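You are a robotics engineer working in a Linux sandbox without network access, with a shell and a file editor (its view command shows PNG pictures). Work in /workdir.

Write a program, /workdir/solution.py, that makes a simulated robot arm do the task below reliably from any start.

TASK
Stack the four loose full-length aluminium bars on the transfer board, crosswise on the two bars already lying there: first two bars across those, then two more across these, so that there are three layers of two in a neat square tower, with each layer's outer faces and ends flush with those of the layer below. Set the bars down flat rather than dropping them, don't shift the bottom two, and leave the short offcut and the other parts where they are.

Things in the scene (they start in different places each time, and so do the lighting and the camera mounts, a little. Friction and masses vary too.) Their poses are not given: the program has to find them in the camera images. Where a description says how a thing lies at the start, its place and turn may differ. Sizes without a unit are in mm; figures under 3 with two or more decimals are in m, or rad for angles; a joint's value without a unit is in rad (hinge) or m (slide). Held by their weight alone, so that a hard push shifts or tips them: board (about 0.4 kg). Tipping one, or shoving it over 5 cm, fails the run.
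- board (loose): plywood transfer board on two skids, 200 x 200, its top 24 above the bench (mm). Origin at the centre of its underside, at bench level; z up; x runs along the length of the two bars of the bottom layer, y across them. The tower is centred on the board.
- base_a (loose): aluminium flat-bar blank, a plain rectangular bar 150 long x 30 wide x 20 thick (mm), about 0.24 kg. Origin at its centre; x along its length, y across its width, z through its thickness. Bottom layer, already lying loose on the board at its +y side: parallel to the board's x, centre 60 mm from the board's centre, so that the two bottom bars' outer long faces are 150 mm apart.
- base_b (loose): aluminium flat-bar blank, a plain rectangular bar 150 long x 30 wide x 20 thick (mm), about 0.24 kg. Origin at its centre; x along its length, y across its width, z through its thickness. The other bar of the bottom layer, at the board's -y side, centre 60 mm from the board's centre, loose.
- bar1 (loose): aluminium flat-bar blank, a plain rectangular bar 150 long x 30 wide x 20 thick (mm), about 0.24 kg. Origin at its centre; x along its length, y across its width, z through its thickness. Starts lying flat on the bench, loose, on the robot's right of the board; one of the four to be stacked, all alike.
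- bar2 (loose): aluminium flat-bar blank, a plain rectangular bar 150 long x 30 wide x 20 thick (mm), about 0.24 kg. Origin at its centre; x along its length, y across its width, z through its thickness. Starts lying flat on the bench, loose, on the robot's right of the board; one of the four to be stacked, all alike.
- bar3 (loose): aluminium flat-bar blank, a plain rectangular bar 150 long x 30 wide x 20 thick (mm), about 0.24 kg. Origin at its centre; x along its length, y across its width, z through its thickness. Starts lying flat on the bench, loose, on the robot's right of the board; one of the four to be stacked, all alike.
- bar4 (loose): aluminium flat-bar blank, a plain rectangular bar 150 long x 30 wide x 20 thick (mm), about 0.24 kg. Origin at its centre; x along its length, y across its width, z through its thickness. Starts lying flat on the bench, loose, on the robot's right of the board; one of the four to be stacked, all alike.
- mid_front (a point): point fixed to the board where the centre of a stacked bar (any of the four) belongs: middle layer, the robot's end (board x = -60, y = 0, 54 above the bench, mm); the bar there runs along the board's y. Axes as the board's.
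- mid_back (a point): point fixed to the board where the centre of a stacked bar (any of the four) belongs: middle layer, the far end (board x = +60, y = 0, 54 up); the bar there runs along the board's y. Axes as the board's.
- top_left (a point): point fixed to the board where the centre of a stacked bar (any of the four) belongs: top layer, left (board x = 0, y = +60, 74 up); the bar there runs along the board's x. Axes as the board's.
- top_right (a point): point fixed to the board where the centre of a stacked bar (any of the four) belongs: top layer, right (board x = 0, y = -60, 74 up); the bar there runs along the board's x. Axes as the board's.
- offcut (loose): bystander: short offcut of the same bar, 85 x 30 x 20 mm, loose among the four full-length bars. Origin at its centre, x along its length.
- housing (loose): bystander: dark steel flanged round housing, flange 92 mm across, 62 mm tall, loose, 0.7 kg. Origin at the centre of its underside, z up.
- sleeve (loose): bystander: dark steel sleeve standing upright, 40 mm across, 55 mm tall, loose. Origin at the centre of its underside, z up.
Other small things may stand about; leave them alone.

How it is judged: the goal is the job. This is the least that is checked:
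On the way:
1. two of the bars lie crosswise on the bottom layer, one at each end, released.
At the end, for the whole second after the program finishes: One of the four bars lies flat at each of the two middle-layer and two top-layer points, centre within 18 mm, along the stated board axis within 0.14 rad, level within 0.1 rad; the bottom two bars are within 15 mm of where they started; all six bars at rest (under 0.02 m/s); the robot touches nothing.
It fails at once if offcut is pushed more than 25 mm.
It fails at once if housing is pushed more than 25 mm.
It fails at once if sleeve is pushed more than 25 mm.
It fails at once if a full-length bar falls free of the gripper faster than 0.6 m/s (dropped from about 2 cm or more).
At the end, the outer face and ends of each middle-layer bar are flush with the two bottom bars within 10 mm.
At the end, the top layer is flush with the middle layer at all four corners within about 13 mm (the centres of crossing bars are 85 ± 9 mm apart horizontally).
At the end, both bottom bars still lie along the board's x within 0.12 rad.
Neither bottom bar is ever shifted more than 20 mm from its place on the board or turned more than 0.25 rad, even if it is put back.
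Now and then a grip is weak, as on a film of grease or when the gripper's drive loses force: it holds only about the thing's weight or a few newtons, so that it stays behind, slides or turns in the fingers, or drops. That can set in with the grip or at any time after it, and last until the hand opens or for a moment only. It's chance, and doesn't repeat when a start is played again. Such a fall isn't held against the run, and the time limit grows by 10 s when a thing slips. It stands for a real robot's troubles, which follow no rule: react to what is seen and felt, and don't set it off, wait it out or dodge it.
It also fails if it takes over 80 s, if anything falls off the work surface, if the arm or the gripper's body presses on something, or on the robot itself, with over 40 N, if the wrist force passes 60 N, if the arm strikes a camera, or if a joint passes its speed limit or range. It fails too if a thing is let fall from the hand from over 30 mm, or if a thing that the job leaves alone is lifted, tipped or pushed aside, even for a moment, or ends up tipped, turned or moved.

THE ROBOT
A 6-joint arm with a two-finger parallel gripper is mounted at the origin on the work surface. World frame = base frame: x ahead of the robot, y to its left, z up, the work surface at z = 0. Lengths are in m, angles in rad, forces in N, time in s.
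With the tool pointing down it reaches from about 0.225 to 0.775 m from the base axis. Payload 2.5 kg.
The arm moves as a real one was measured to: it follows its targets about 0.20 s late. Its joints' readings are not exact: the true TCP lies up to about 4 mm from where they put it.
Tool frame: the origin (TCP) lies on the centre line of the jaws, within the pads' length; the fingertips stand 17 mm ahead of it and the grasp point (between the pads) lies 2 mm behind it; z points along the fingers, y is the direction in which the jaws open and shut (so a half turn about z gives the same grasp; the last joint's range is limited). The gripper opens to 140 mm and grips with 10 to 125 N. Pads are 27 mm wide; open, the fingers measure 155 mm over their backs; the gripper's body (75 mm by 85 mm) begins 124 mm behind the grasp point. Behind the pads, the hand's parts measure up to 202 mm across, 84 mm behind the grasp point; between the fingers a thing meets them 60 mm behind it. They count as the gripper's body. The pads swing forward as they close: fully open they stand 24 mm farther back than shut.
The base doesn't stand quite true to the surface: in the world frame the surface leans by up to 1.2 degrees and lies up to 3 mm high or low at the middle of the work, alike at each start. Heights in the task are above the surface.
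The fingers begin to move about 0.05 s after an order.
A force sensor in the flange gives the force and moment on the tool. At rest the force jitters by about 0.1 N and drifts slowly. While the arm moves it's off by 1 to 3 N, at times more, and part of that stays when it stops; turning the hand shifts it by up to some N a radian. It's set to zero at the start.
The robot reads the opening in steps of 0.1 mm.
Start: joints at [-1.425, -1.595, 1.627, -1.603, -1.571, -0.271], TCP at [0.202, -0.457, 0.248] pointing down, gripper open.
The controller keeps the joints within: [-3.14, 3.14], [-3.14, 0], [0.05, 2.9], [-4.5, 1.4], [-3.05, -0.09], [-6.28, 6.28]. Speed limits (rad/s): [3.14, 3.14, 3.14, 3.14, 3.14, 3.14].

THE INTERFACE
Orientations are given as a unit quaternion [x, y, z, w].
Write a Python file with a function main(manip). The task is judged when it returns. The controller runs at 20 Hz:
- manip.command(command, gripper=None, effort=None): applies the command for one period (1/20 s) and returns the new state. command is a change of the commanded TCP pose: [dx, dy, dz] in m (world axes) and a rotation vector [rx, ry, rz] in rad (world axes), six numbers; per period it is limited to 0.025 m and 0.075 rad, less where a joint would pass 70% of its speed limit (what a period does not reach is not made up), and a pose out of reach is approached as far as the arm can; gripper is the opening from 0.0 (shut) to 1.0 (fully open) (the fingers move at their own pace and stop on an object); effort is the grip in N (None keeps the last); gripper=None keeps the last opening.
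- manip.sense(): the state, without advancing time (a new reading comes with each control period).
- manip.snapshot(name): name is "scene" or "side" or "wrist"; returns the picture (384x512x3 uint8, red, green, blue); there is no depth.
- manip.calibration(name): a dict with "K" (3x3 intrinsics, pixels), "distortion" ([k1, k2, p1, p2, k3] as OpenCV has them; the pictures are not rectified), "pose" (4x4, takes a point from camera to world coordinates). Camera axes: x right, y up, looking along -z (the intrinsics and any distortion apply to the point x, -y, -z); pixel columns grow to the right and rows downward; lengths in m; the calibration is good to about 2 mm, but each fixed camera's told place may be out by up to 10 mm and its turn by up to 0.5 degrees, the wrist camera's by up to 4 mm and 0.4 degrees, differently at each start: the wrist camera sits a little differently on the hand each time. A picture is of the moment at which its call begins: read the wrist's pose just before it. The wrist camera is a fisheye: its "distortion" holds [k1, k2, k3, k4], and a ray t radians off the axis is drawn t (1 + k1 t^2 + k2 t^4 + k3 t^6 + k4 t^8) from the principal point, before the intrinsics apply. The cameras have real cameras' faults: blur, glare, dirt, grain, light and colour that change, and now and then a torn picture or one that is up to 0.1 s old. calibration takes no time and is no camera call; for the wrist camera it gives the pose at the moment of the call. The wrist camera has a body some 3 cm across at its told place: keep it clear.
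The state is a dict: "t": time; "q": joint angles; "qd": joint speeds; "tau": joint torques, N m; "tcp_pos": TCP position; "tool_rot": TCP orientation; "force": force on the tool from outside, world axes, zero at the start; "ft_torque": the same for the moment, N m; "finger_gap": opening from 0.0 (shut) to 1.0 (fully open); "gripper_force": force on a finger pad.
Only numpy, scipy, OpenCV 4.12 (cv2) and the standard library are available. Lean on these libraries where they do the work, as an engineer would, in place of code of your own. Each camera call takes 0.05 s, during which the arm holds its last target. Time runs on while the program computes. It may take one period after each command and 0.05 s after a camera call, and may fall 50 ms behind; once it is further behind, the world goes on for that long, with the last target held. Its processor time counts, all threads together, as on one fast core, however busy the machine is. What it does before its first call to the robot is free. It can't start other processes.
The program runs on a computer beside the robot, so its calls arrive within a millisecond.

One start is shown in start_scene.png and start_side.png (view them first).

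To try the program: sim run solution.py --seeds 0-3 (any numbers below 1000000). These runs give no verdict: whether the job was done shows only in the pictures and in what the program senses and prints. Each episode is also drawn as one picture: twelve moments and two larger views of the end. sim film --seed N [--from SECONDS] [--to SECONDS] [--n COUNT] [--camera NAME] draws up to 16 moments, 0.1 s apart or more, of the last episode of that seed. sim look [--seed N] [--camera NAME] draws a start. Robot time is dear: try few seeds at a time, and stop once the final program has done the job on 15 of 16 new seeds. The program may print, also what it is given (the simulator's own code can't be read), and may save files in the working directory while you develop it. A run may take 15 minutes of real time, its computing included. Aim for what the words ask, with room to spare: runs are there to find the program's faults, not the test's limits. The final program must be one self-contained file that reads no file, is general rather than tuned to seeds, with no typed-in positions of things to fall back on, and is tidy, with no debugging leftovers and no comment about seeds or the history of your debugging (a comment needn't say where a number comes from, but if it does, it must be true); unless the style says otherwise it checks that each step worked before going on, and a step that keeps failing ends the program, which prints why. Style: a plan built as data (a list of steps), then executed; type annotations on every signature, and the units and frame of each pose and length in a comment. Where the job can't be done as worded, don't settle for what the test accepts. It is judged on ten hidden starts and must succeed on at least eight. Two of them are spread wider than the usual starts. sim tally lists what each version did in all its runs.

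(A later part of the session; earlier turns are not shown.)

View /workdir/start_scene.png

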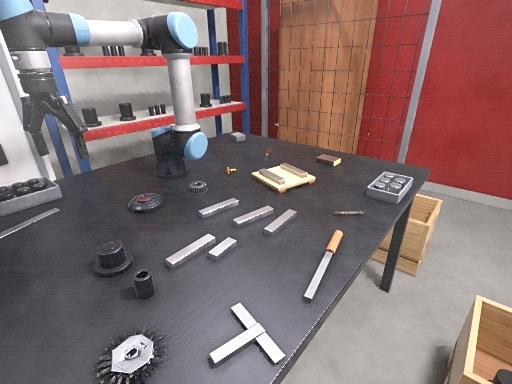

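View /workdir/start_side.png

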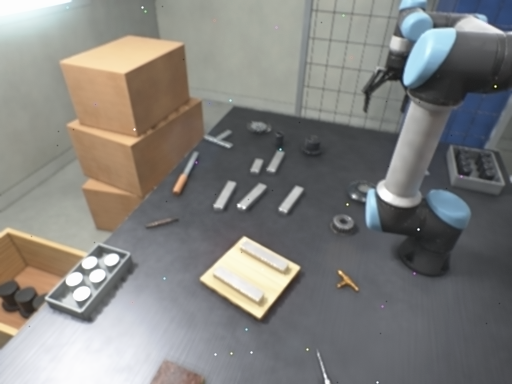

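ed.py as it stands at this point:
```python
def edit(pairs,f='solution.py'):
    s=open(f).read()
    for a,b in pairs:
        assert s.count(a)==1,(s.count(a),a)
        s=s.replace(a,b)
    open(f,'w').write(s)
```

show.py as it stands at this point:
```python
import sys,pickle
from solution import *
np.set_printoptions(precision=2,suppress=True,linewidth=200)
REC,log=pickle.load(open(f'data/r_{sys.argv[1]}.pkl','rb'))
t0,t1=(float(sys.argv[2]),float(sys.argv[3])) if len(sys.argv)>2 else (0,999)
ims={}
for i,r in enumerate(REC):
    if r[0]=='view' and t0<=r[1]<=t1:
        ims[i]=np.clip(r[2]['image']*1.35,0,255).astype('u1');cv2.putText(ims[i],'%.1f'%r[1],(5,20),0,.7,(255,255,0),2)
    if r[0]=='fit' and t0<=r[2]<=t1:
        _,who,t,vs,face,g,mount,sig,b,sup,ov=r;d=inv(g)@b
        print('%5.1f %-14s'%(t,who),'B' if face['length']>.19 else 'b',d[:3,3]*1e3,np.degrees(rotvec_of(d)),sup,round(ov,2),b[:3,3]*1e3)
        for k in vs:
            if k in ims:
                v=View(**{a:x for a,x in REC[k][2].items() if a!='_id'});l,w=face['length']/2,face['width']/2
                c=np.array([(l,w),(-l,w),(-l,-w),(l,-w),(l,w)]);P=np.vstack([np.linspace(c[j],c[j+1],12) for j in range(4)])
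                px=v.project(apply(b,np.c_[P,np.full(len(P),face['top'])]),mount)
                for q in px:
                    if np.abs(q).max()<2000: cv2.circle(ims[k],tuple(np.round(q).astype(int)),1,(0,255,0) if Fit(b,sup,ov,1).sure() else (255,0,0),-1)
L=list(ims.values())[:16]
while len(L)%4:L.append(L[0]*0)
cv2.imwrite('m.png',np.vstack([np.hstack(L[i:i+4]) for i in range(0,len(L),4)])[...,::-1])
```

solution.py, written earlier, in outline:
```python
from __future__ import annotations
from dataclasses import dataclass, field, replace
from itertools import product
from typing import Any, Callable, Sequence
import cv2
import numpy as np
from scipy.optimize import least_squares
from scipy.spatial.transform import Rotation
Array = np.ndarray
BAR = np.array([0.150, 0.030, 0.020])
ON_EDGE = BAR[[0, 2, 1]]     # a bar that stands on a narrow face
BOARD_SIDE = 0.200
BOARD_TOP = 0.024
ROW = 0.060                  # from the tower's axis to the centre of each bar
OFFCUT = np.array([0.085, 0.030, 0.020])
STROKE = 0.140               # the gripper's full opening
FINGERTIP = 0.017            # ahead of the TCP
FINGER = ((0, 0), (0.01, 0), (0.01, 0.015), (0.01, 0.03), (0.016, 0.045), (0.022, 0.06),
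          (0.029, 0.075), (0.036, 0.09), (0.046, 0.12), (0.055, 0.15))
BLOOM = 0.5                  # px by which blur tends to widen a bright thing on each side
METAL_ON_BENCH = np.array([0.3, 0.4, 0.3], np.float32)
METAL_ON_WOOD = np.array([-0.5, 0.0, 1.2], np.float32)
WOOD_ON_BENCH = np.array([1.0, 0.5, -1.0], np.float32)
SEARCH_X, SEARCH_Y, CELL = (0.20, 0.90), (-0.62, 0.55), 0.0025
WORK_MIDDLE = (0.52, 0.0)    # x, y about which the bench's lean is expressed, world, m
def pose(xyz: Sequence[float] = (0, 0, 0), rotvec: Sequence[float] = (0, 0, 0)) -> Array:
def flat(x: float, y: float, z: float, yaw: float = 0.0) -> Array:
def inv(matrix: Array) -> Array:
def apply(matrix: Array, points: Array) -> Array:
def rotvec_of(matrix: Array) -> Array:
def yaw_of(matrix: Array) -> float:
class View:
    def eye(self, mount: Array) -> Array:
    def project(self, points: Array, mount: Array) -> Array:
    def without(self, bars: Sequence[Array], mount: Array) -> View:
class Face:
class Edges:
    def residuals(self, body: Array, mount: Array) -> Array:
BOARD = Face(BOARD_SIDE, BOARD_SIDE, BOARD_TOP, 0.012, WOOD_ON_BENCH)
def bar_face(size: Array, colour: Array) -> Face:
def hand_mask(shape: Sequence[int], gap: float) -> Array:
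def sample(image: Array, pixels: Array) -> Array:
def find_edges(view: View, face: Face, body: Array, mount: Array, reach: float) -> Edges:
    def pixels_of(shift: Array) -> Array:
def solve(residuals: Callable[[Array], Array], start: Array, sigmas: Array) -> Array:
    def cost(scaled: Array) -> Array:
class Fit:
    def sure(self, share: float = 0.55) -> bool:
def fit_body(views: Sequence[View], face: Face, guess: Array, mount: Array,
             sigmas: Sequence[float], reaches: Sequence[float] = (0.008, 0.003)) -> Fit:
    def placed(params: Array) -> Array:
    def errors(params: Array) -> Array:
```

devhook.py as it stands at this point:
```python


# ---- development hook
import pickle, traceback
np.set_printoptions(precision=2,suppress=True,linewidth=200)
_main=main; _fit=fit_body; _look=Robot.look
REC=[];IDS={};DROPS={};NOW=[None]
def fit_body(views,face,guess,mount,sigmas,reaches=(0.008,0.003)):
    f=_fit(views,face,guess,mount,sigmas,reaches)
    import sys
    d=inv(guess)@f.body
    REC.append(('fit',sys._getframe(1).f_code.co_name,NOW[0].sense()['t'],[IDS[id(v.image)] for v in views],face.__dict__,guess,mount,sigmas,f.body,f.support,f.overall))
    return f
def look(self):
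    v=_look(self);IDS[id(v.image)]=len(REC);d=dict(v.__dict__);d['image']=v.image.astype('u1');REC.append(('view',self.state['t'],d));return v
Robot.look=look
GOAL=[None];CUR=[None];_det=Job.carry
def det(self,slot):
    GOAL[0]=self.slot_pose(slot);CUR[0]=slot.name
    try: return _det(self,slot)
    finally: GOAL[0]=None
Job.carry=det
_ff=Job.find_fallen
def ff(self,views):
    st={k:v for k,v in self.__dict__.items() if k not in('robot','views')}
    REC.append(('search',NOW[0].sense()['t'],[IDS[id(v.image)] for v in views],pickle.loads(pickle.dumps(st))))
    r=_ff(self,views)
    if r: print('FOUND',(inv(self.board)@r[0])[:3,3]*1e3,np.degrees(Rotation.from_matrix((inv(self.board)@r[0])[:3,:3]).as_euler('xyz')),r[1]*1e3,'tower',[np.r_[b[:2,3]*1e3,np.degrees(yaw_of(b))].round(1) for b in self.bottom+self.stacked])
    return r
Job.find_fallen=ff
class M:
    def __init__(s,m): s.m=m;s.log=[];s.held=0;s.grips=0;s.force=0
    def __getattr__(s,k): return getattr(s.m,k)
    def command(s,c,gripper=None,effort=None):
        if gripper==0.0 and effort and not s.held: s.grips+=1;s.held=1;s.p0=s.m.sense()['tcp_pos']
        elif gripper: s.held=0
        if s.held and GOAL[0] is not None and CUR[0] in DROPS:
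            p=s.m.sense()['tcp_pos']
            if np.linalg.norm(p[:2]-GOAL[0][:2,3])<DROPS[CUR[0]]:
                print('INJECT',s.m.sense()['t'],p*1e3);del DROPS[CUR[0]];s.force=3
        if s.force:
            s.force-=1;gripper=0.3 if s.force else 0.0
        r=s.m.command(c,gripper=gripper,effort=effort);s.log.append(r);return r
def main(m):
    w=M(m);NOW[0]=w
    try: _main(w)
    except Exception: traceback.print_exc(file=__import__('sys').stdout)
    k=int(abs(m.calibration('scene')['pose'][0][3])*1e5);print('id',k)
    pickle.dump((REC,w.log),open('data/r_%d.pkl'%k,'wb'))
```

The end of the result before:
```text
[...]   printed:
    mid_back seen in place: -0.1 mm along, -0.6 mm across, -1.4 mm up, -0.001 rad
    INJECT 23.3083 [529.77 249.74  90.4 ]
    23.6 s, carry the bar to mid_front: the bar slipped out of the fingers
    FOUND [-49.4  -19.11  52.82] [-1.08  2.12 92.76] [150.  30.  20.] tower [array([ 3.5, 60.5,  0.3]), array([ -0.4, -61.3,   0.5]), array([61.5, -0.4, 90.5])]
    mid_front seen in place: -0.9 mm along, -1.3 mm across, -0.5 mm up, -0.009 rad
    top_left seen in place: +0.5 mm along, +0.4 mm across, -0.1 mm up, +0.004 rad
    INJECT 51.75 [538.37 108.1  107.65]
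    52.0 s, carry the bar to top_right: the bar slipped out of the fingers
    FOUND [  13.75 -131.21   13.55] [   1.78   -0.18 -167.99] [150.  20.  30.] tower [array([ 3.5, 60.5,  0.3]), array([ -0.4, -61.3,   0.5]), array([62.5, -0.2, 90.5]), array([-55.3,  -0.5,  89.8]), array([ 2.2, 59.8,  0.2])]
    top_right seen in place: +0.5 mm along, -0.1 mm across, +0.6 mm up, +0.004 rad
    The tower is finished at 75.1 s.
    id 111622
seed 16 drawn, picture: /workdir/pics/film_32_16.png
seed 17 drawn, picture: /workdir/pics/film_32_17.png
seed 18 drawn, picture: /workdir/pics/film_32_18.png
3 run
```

```bash
cd /workdir; sim film --seed 17 --from 37 --to 43 --n 16 --camera wrist; sim film --seed 16 --from 22 --to 36 --n 12 --camera wrist; ls -t data | head -5
```

```text
picture: /workdir/pics/part_1_17.png
picture: /workdir/pics/part_2_16.png
r_111622.pkl
r_112120.pkl
r_110414.pkl
r_110946.pkl
r_112590.pkl
```

View /workdir/pics/part_1_17.png

View /workdir/pics/part_2_16.png

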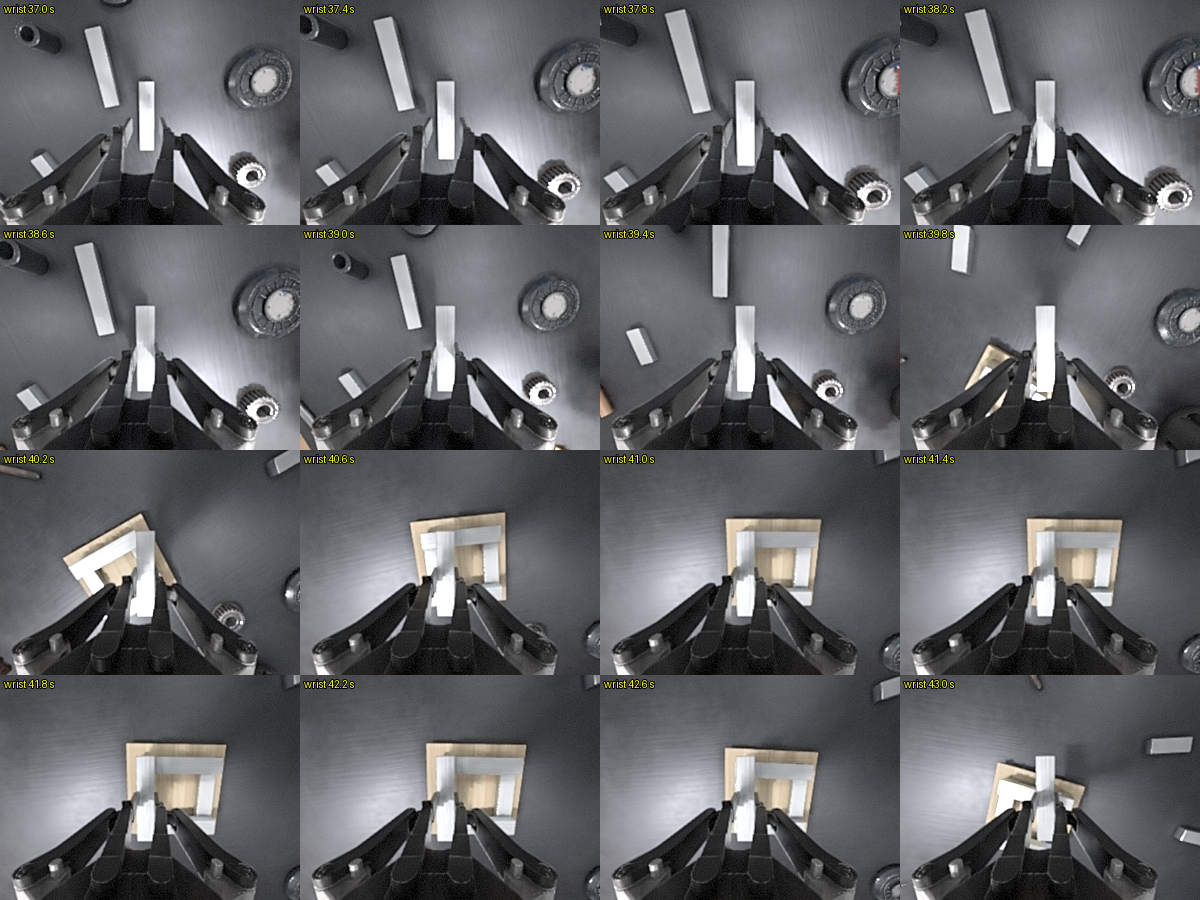

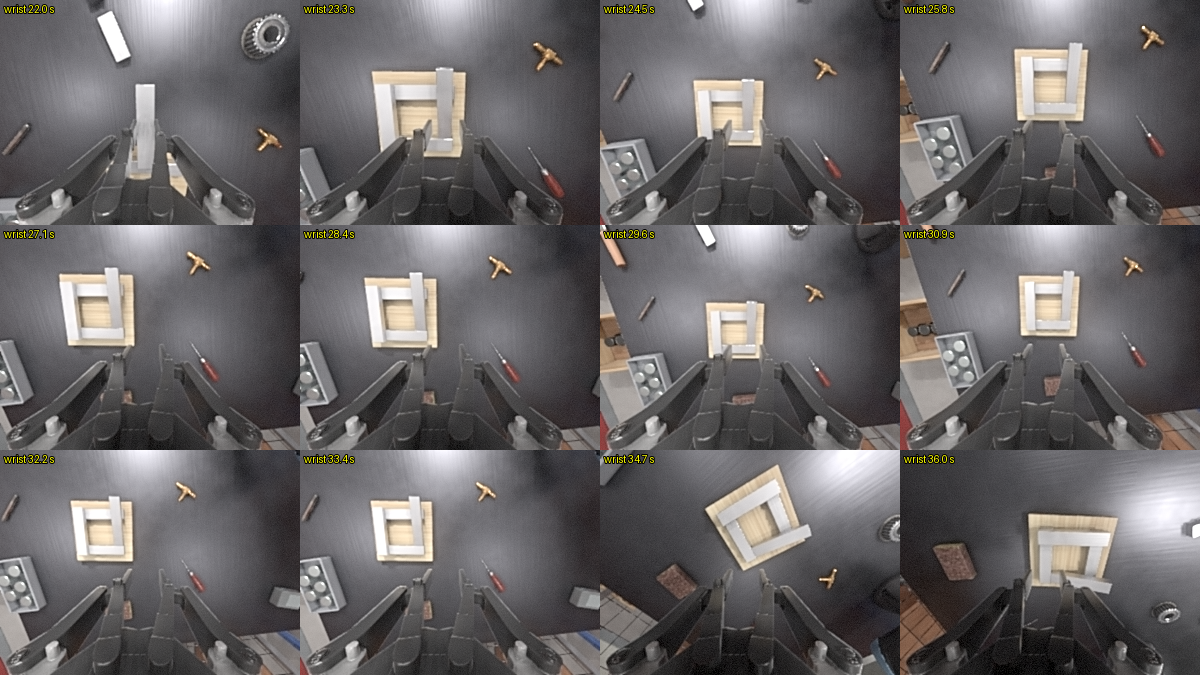

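```bash
cd /workdir; python3 - <<'E'
from ed import edit
edit([("    r=_ff(self,views)\n","    r=_ff(self,views);save()\n"),
("def main(m):","""def save():
    k=int(abs(NOW[0].calibration('scene')['pose'][0][3])*1e5)
    pickle.dump((REC,NOW[0].log),open('data/r_%d.pkl'%k,'wb'))
_pd=Job.put_down
def pd(self,place,opening):
    want=(place@inv(self.held))[2,3];play=self.play
    _pd(self,place,opening)
    print('   contact %+.1f play %.0f'%((self.robot.tool()[2,3]-want)*1e3,play*1e3))
Job.put_down=pd
def main(m):""")],'devhook.py')
E
cat > t3.py <<'E'
import pickle,glob,numpy as np
for k in (113905,110863,110672,109762,110946,112590,112120,110414):
    REC,log=pickle.load(open(f'data/r_{k}.pkl','rb'))
    z=np.array([s['tcp_pos'][2] for s in log]);g=np.array([s['finger_gap']*140 for s in log]);t=np.array([s['t'] for s in log]);f=np.array([s['force'][2] for s in log])
    out=[]
    for i in range(1,len(g)):
        if g[i-1]<31<=g[i]:
            j=i-4
            while j>0 and z[j-1]-z[j]>0.00015 or j>i-8: j-=1
            out.append(round((z[j]-z[i-1])*1e3,1))
    print(k,out)
E
python3 t3.py; (cat solution.py devhook.py; echo "DROPS.update({'mid_front':0.08})
_bp=build_plan
def build_plan(): return _bp()[:15]") > dev.py;  sim run dev.py --seeds 16 | cut -c1-250
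```

```text
113905 [np.float64(1.4), np.float64(1.2), np.float64(18.2), np.float64(3.9)]
110863 [np.float64(17.3), np.float64(17.7), np.float64(1.4), np.float64(0.4)]
110672 [np.float64(17.3), np.float64(17.6), np.float64(17.3), np.float64(6.9)]
109762 [np.float64(1.7), np.float64(2.6), np.float64(1.6), np.float64(2.1)]
110946 [np.float64(1.8), np.float64(1.5), np.float64(2.1), np.float64(1.6)]
112590 [np.float64(1.7), np.float64(2.8), np.float64(1.4), np.float64(2.2)]
112120 [np.float64(1.6), np.float64(2.2), np.float64(1.6), np.float64(1.9)]
110414 [np.float64(1.3), np.float64(2.1), np.float64(0.9), np.float64(1.1)]
seed 16: ran (41.74 s, 4.79 s of it while the program computed)
  peaks (forces smoothed over 0.04 s; joint_speed as a share of its limit): {'wrist_N': 10.41, 'joint_speed': 0.61}
  printed:
       contact +0.4 play 0
    mid_back seen in place: -0.3 mm along, -0.1 mm across, +2.6 mm up, +0.005 rad
    INJECT 22.275 [457.51 200.24  91.05]
    22.5 s, carry the bar to mid_front: the bar slipped out of the fingers
    26.6 s, locate a bar for mid_front: the bar is not to be seen
    FOUND [-55.03 -33.58  53.09] [ 1.18 16.42 91.35] [150.  30.  20.] tower [array([ 1.3, 59.1,  0.4]), array([ -0.7, -58.7,   0.2]), array([59.4,  0. , 90.6])]
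       contact +1.5 play 5
    mid_front seen in place: +0.4 mm along, +0.1 mm across, +2.8 mm up, -0.012 rad
    The tower is finished at 40.4 s.
    id 112899
seed 16 drawn, picture: /workdir/pics/film_33_16.png
1 run
```

```bash
cd /workdir; cat > t4.py <<'E'
import sys,pickle,time,glob
import solution as S
from solution import *
np.set_printoptions(precision=2,suppress=True,linewidth=200)
cv2.setNumThreads(1)
verbose=len(sys.argv)>1
files=[f'data/r_{sys.argv[1]}.pkl'] if verbose else sorted(glob.glob('data/r_*'))
for f in files:
  REC,log=pickle.load(open(f,'rb'))
  for r in REC:
    if r[0]!='search':continue
    V=[]
    for k in r[2]:
        d=dict(REC[k][2]);d['image']=d['image'].astype('f4');V.append(View(**d))
    j=Job(None);j.__dict__.update(r[3]);j.size=BAR
    def desc(b): x=inv(j.board)@b;return x[:3,3]*1e3,np.degrees(Rotation.from_matrix(x[:3,:3]).as_euler('xyz'))
    if verbose:
        o=j.fit_bar
        def fb(v,g,size,sig,*a):
            F=o(v,g,size,sig,*a)
            if sig is FALLEN: print('  ',desc(g)[0],desc(g)[1][2].round(),'->',*desc(F.body),size[1],F.support,round(F.overall,2),round(distances(skin(F.body,size),j.solids()).min()*1e3,1))
            return F
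        j.fit_bar=fb
    t=time.process_time();x=j.find_fallen(V)
    print(f,round(r[1],1),round(time.process_time()-t,1),x and (*desc(x[0]),x[1][1]))
E
OMP_NUM_THREADS=1 python3 t4.py 112899;  OMP_NUM_THREADS=1 python3 t4.py; python3 show.py 112899 22 41 >/dev/null
```

View /workdir/m.png

```text
   [-91.5   21.05  14.  ] 89.0 -> [-83.35  22.31  13.13] [-4.57 -1.33 90.02] 0.03 [0.5  0.38 1.   0.1 ] 0.65 -12.0
   [-91.5   21.05   9.  ] 89.0 -> [-87.75  21.24  12.05] [-1.44 -3.2  88.97] 0.02 [0.5  0.62 1.   0.4 ] 0.68 -12.0
   [-8.63 50.7  78.  ] 177.0 -> [-3.63 48.57 78.03] [  -2.87  -15.37 -175.77] 0.03 [1.   1.   0.   0.79] 0.86 -7.8
   [-8.63 50.7  73.  ] 177.0 -> [-5.03 53.4  73.54] [  -1.82  -15.54 -175.71] 0.02 [1.   1.   0.   0.79] 0.86 -7.5
   [-91.54  18.55  30.  ] 89.0 -> [-83.12  22.38  13.47] [-4.66 -1.62 89.9 ] 0.03 [0.5  0.38 1.   0.1 ] 0.65 -11.9
   [-91.54  18.55  25.  ] 89.0 -> [-87.77  21.28  12.23] [-1.44 -3.12 88.98] 0.02 [0.5  0.62 1.   0.4 ] 0.68 -11.8
   [-59.31   0.57  30.  ] 89.0 -> [-56.87   0.24  44.19] [ 3.24 11.54 92.81] 0.03 [1.   0.   0.68 0.76] 0.68 -7.7
   [-59.31   0.57  25.  ] 89.0 -> [-56.28  -3.91  46.05] [ 0.07 15.91 92.36] 0.02 [1.   0.   0.55 0.5 ] 0.63 -11.1
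   [-57.87   3.17  14.  ] 85.0 -> [-56.91   0.28  44.15] [ 3.57 11.59 92.81] 0.03 [1.   0.   0.73 0.76] 0.69 -7.6
   [-57.87   3.17   9.  ] 85.0 -> [-56.37  -4.01  45.88] [ 0.5  15.76 92.21] 0.02 [1.   0.   0.55 0.5 ] 0.63 -11.2
   [-61.52 -27.23  78.  ] 93.0 -> [-59.   -27.73  80.1 ] [  0.87 -11.46  94.16] 0.03 [0.5  1.   0.09 0.42] 0.43 16.1
   [-61.52 -27.23  73.  ] 93.0 -> [-61.34 -25.14  74.25] [ 1.24 -4.34 97.46] 0.02 [0.62 0.67 0.18 0.5 ] 0.44 11.3
   [-55.12  -6.85  46.  ] 93.0 -> [-56.86   0.22  44.31] [ 3.06 11.53 92.84] 0.03 [1.   0.   0.64 0.76] 0.66 -7.8
   [-55.12  -6.85  41.  ] 93.0 -> [-56.    -4.07  45.43] [-0.77 15.39 91.57] 0.02 [1.   0.   0.59 0.53] 0.66 -11.2
   [86.09 25.89 14.  ] 89.0 -> [84.56 25.15 15.93] [-1.33  1.76 89.51] 0.03 [1.   0.67 0.   1.  ] 0.97 -10.3
   [86.09 25.89  9.  ] 89.0 -> [89.45 24.97 11.25] [-0.74  2.06 89.36] 0.02 [1.   0.75 0.   1.  ] 0.97 -12.0
data/r_112899.pkl 26.6 2.2 None
   [-10.09  53.64  78.  ] 177.0 -> [-3.7  51.16 85.27] [  -2.2   -16.86 -175.87] 0.03 [1.   1.   0.06 0.69] 0.55 -8.8
   [-10.09  53.64  73.  ] 177.0 -> [-3.69 56.9  81.46] [  -2.25  -18.67 -175.16] 0.02 [0.   1.   0.   0.73] 0.79 -6.5
   [-90.63  21.5   14.  ] 89.0 -> [-87.04  28.05  10.41] [-0.92  1.5  90.61] 0.03 [1.   0.43 1.   0.36] 0.68 -12.0
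   [-90.63  21.5    9.  ] 89.0 -> [-87.9   22.44   9.86] [-1.38 -3.32 89.11] 0.02 [0.75 0.83 1.   0.45] 0.79 -12.0
   [-90.63  21.5   30.  ] 89.0 -> [-87.02  28.02  10.73] [-1.05  1.51 90.59] 0.03 [1.   0.43 1.   0.41] 0.7 -12.0
   [-90.63  21.5   25.  ] 89.0 -> [-87.74  22.52  11.46] [-2.05 -2.23 89.24] 0.02 [1.   0.42 1.   0.55] 0.77 -11.9
   [-58.47   0.96  30.  ] 89.0 -> [-56.51   0.77  45.32] [ 1.74 12.84 92.32] 0.03 [1.   0.   0.64 0.63] 0.67 -7.4
   [-58.47   0.96  25.  ] 89.0 -> [-55.86  -4.    46.45] [-0.48 16.25 91.48] 0.02 [1.   0.   0.55 0.47] 0.62 -11.1
   [-58.47   0.96  14.  ] 89.0 -> [-56.41   0.75  44.69] [ 1.08 12.75 92.09] 0.03 [1.   0.   0.55 0.63] 0.63 -6.9
   [-58.47   0.96   9.  ] 89.0 -> [-55.85  -4.06  45.94] [-0.58 16.05 91.32] 0.02 [1.   0.   0.55 0.47] 0.62 -10.9
   [-56.79  -6.59  46.  ] 93.0 -> [-56.5    0.73  45.7 ] [ 1.55 12.83 92.35] 0.03 [1.   0.   0.64 0.63] 0.67 -7.8
   [-56.79  -6.59  41.  ] 93.0 -> [-55.78  -4.04  46.78] [-0.94 16.21 91.54] 0.02 [1.   0.   0.55 0.47] 0.62 -11.6
   [-53.89 -24.12  78.  ] 89.0 -> [-55.03 -33.58  53.09] [ 1.18 16.42 91.35] 0.03 [0.33 1.   0.91 0.82] 0.78 -2.0
   [-53.89 -24.12  73.  ] 89.0 -> [-55.18 -31.26  52.61] [-0.17 17.37 91.4 ] 0.02 [0.33 0.   0.64 0.43] 0.49 -8.1
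   [-56.53 -11.58  62.  ] 93.0 -> [-56.51   0.7   46.09] [ 1.59 12.9  92.37] 0.03 [1.   0.   0.64 0.63] 0.67 -8.1
   [-56.53 -11.58  57.  ] 93.0 -> [-55.77  -4.07  47.15] [-0.98 16.24 91.57] 0.02 [1.   0.   0.55 0.47] 0.62 -11.9
data/r_112899.pkl 31.8 2.6 (array([-55.03, -33.58,  53.09]), array([ 1.18, 16.42, 91.35]), np.float64(0.03))
data/r_109662.pkl 26.7 2.2 (array([  15.93, -152.05,   22.67]), array([ -0.64, -11.  ,  98.63]), np.float64(0.03))
data/r_109662.pkl 55.7 2.4 (array([  25.93, -135.13,   13.67]), array([  -1.82,    0.29, -172.95]), np.float64(0.02))
data/r_110629.pkl 22.4 1.9 (array([  14.09, -153.6 ,   22.41]), array([ -2.92, -10.33, 101.93]), np.float64(0.03))
data/r_110629.pkl 49.3 2.0 (array([ -4.42, -15.25,  72.9 ]), array([  1.77,  -0.4 , 171.5 ]), np.float64(0.03))
data/r_111187.pkl 26.2 2.1 (array([ -63.47, -151.64,   22.57]), array([-2.17, -9.76, 90.92]), np.float64(0.03))
data/r_111187.pkl 53.8 2.3 (array([ -10.15, -142.82,   12.79]), array([   3.68,   -0.09, -172.12]), np.float64(0.02))
data/r_111622.pkl 27.7 2.1 (array([-49.4 , -19.11,  52.82]), array([-1.08,  2.12, 92.76]), np.float64(0.03))
data/r_111622.pkl 55.9 2.3 (array([  13.75, -131.21,   13.55]), array([   1.78,   -0.18, -167.99]), np.float64(0.02))
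data/r_111934.pkl 22.0 1.9 (array([ 146.71, -143.67,   14.85]), array([-1.49,  1.64, 96.6 ]), np.float64(0.02))
data/r_112164.pkl 18.5 1.9 (array([ 94.63, -29.68,  39.7 ]), array([ 1.38,  1.17, 86.86]), np.float64(0.02))
data/r_112164.pkl 54.9 2.2 (array([55.35, -1.91, 72.63]), array([  2.48,  -0.77, 174.24]), np.float64(0.03))
data/r_112899.pkl 26.6 2.1 None
data/r_112899.pkl 31.8 2.5 (array([-55.03, -33.58,  53.09]), array([ 1.18, 16.42, 91.35]), np.float64(0.03))
```

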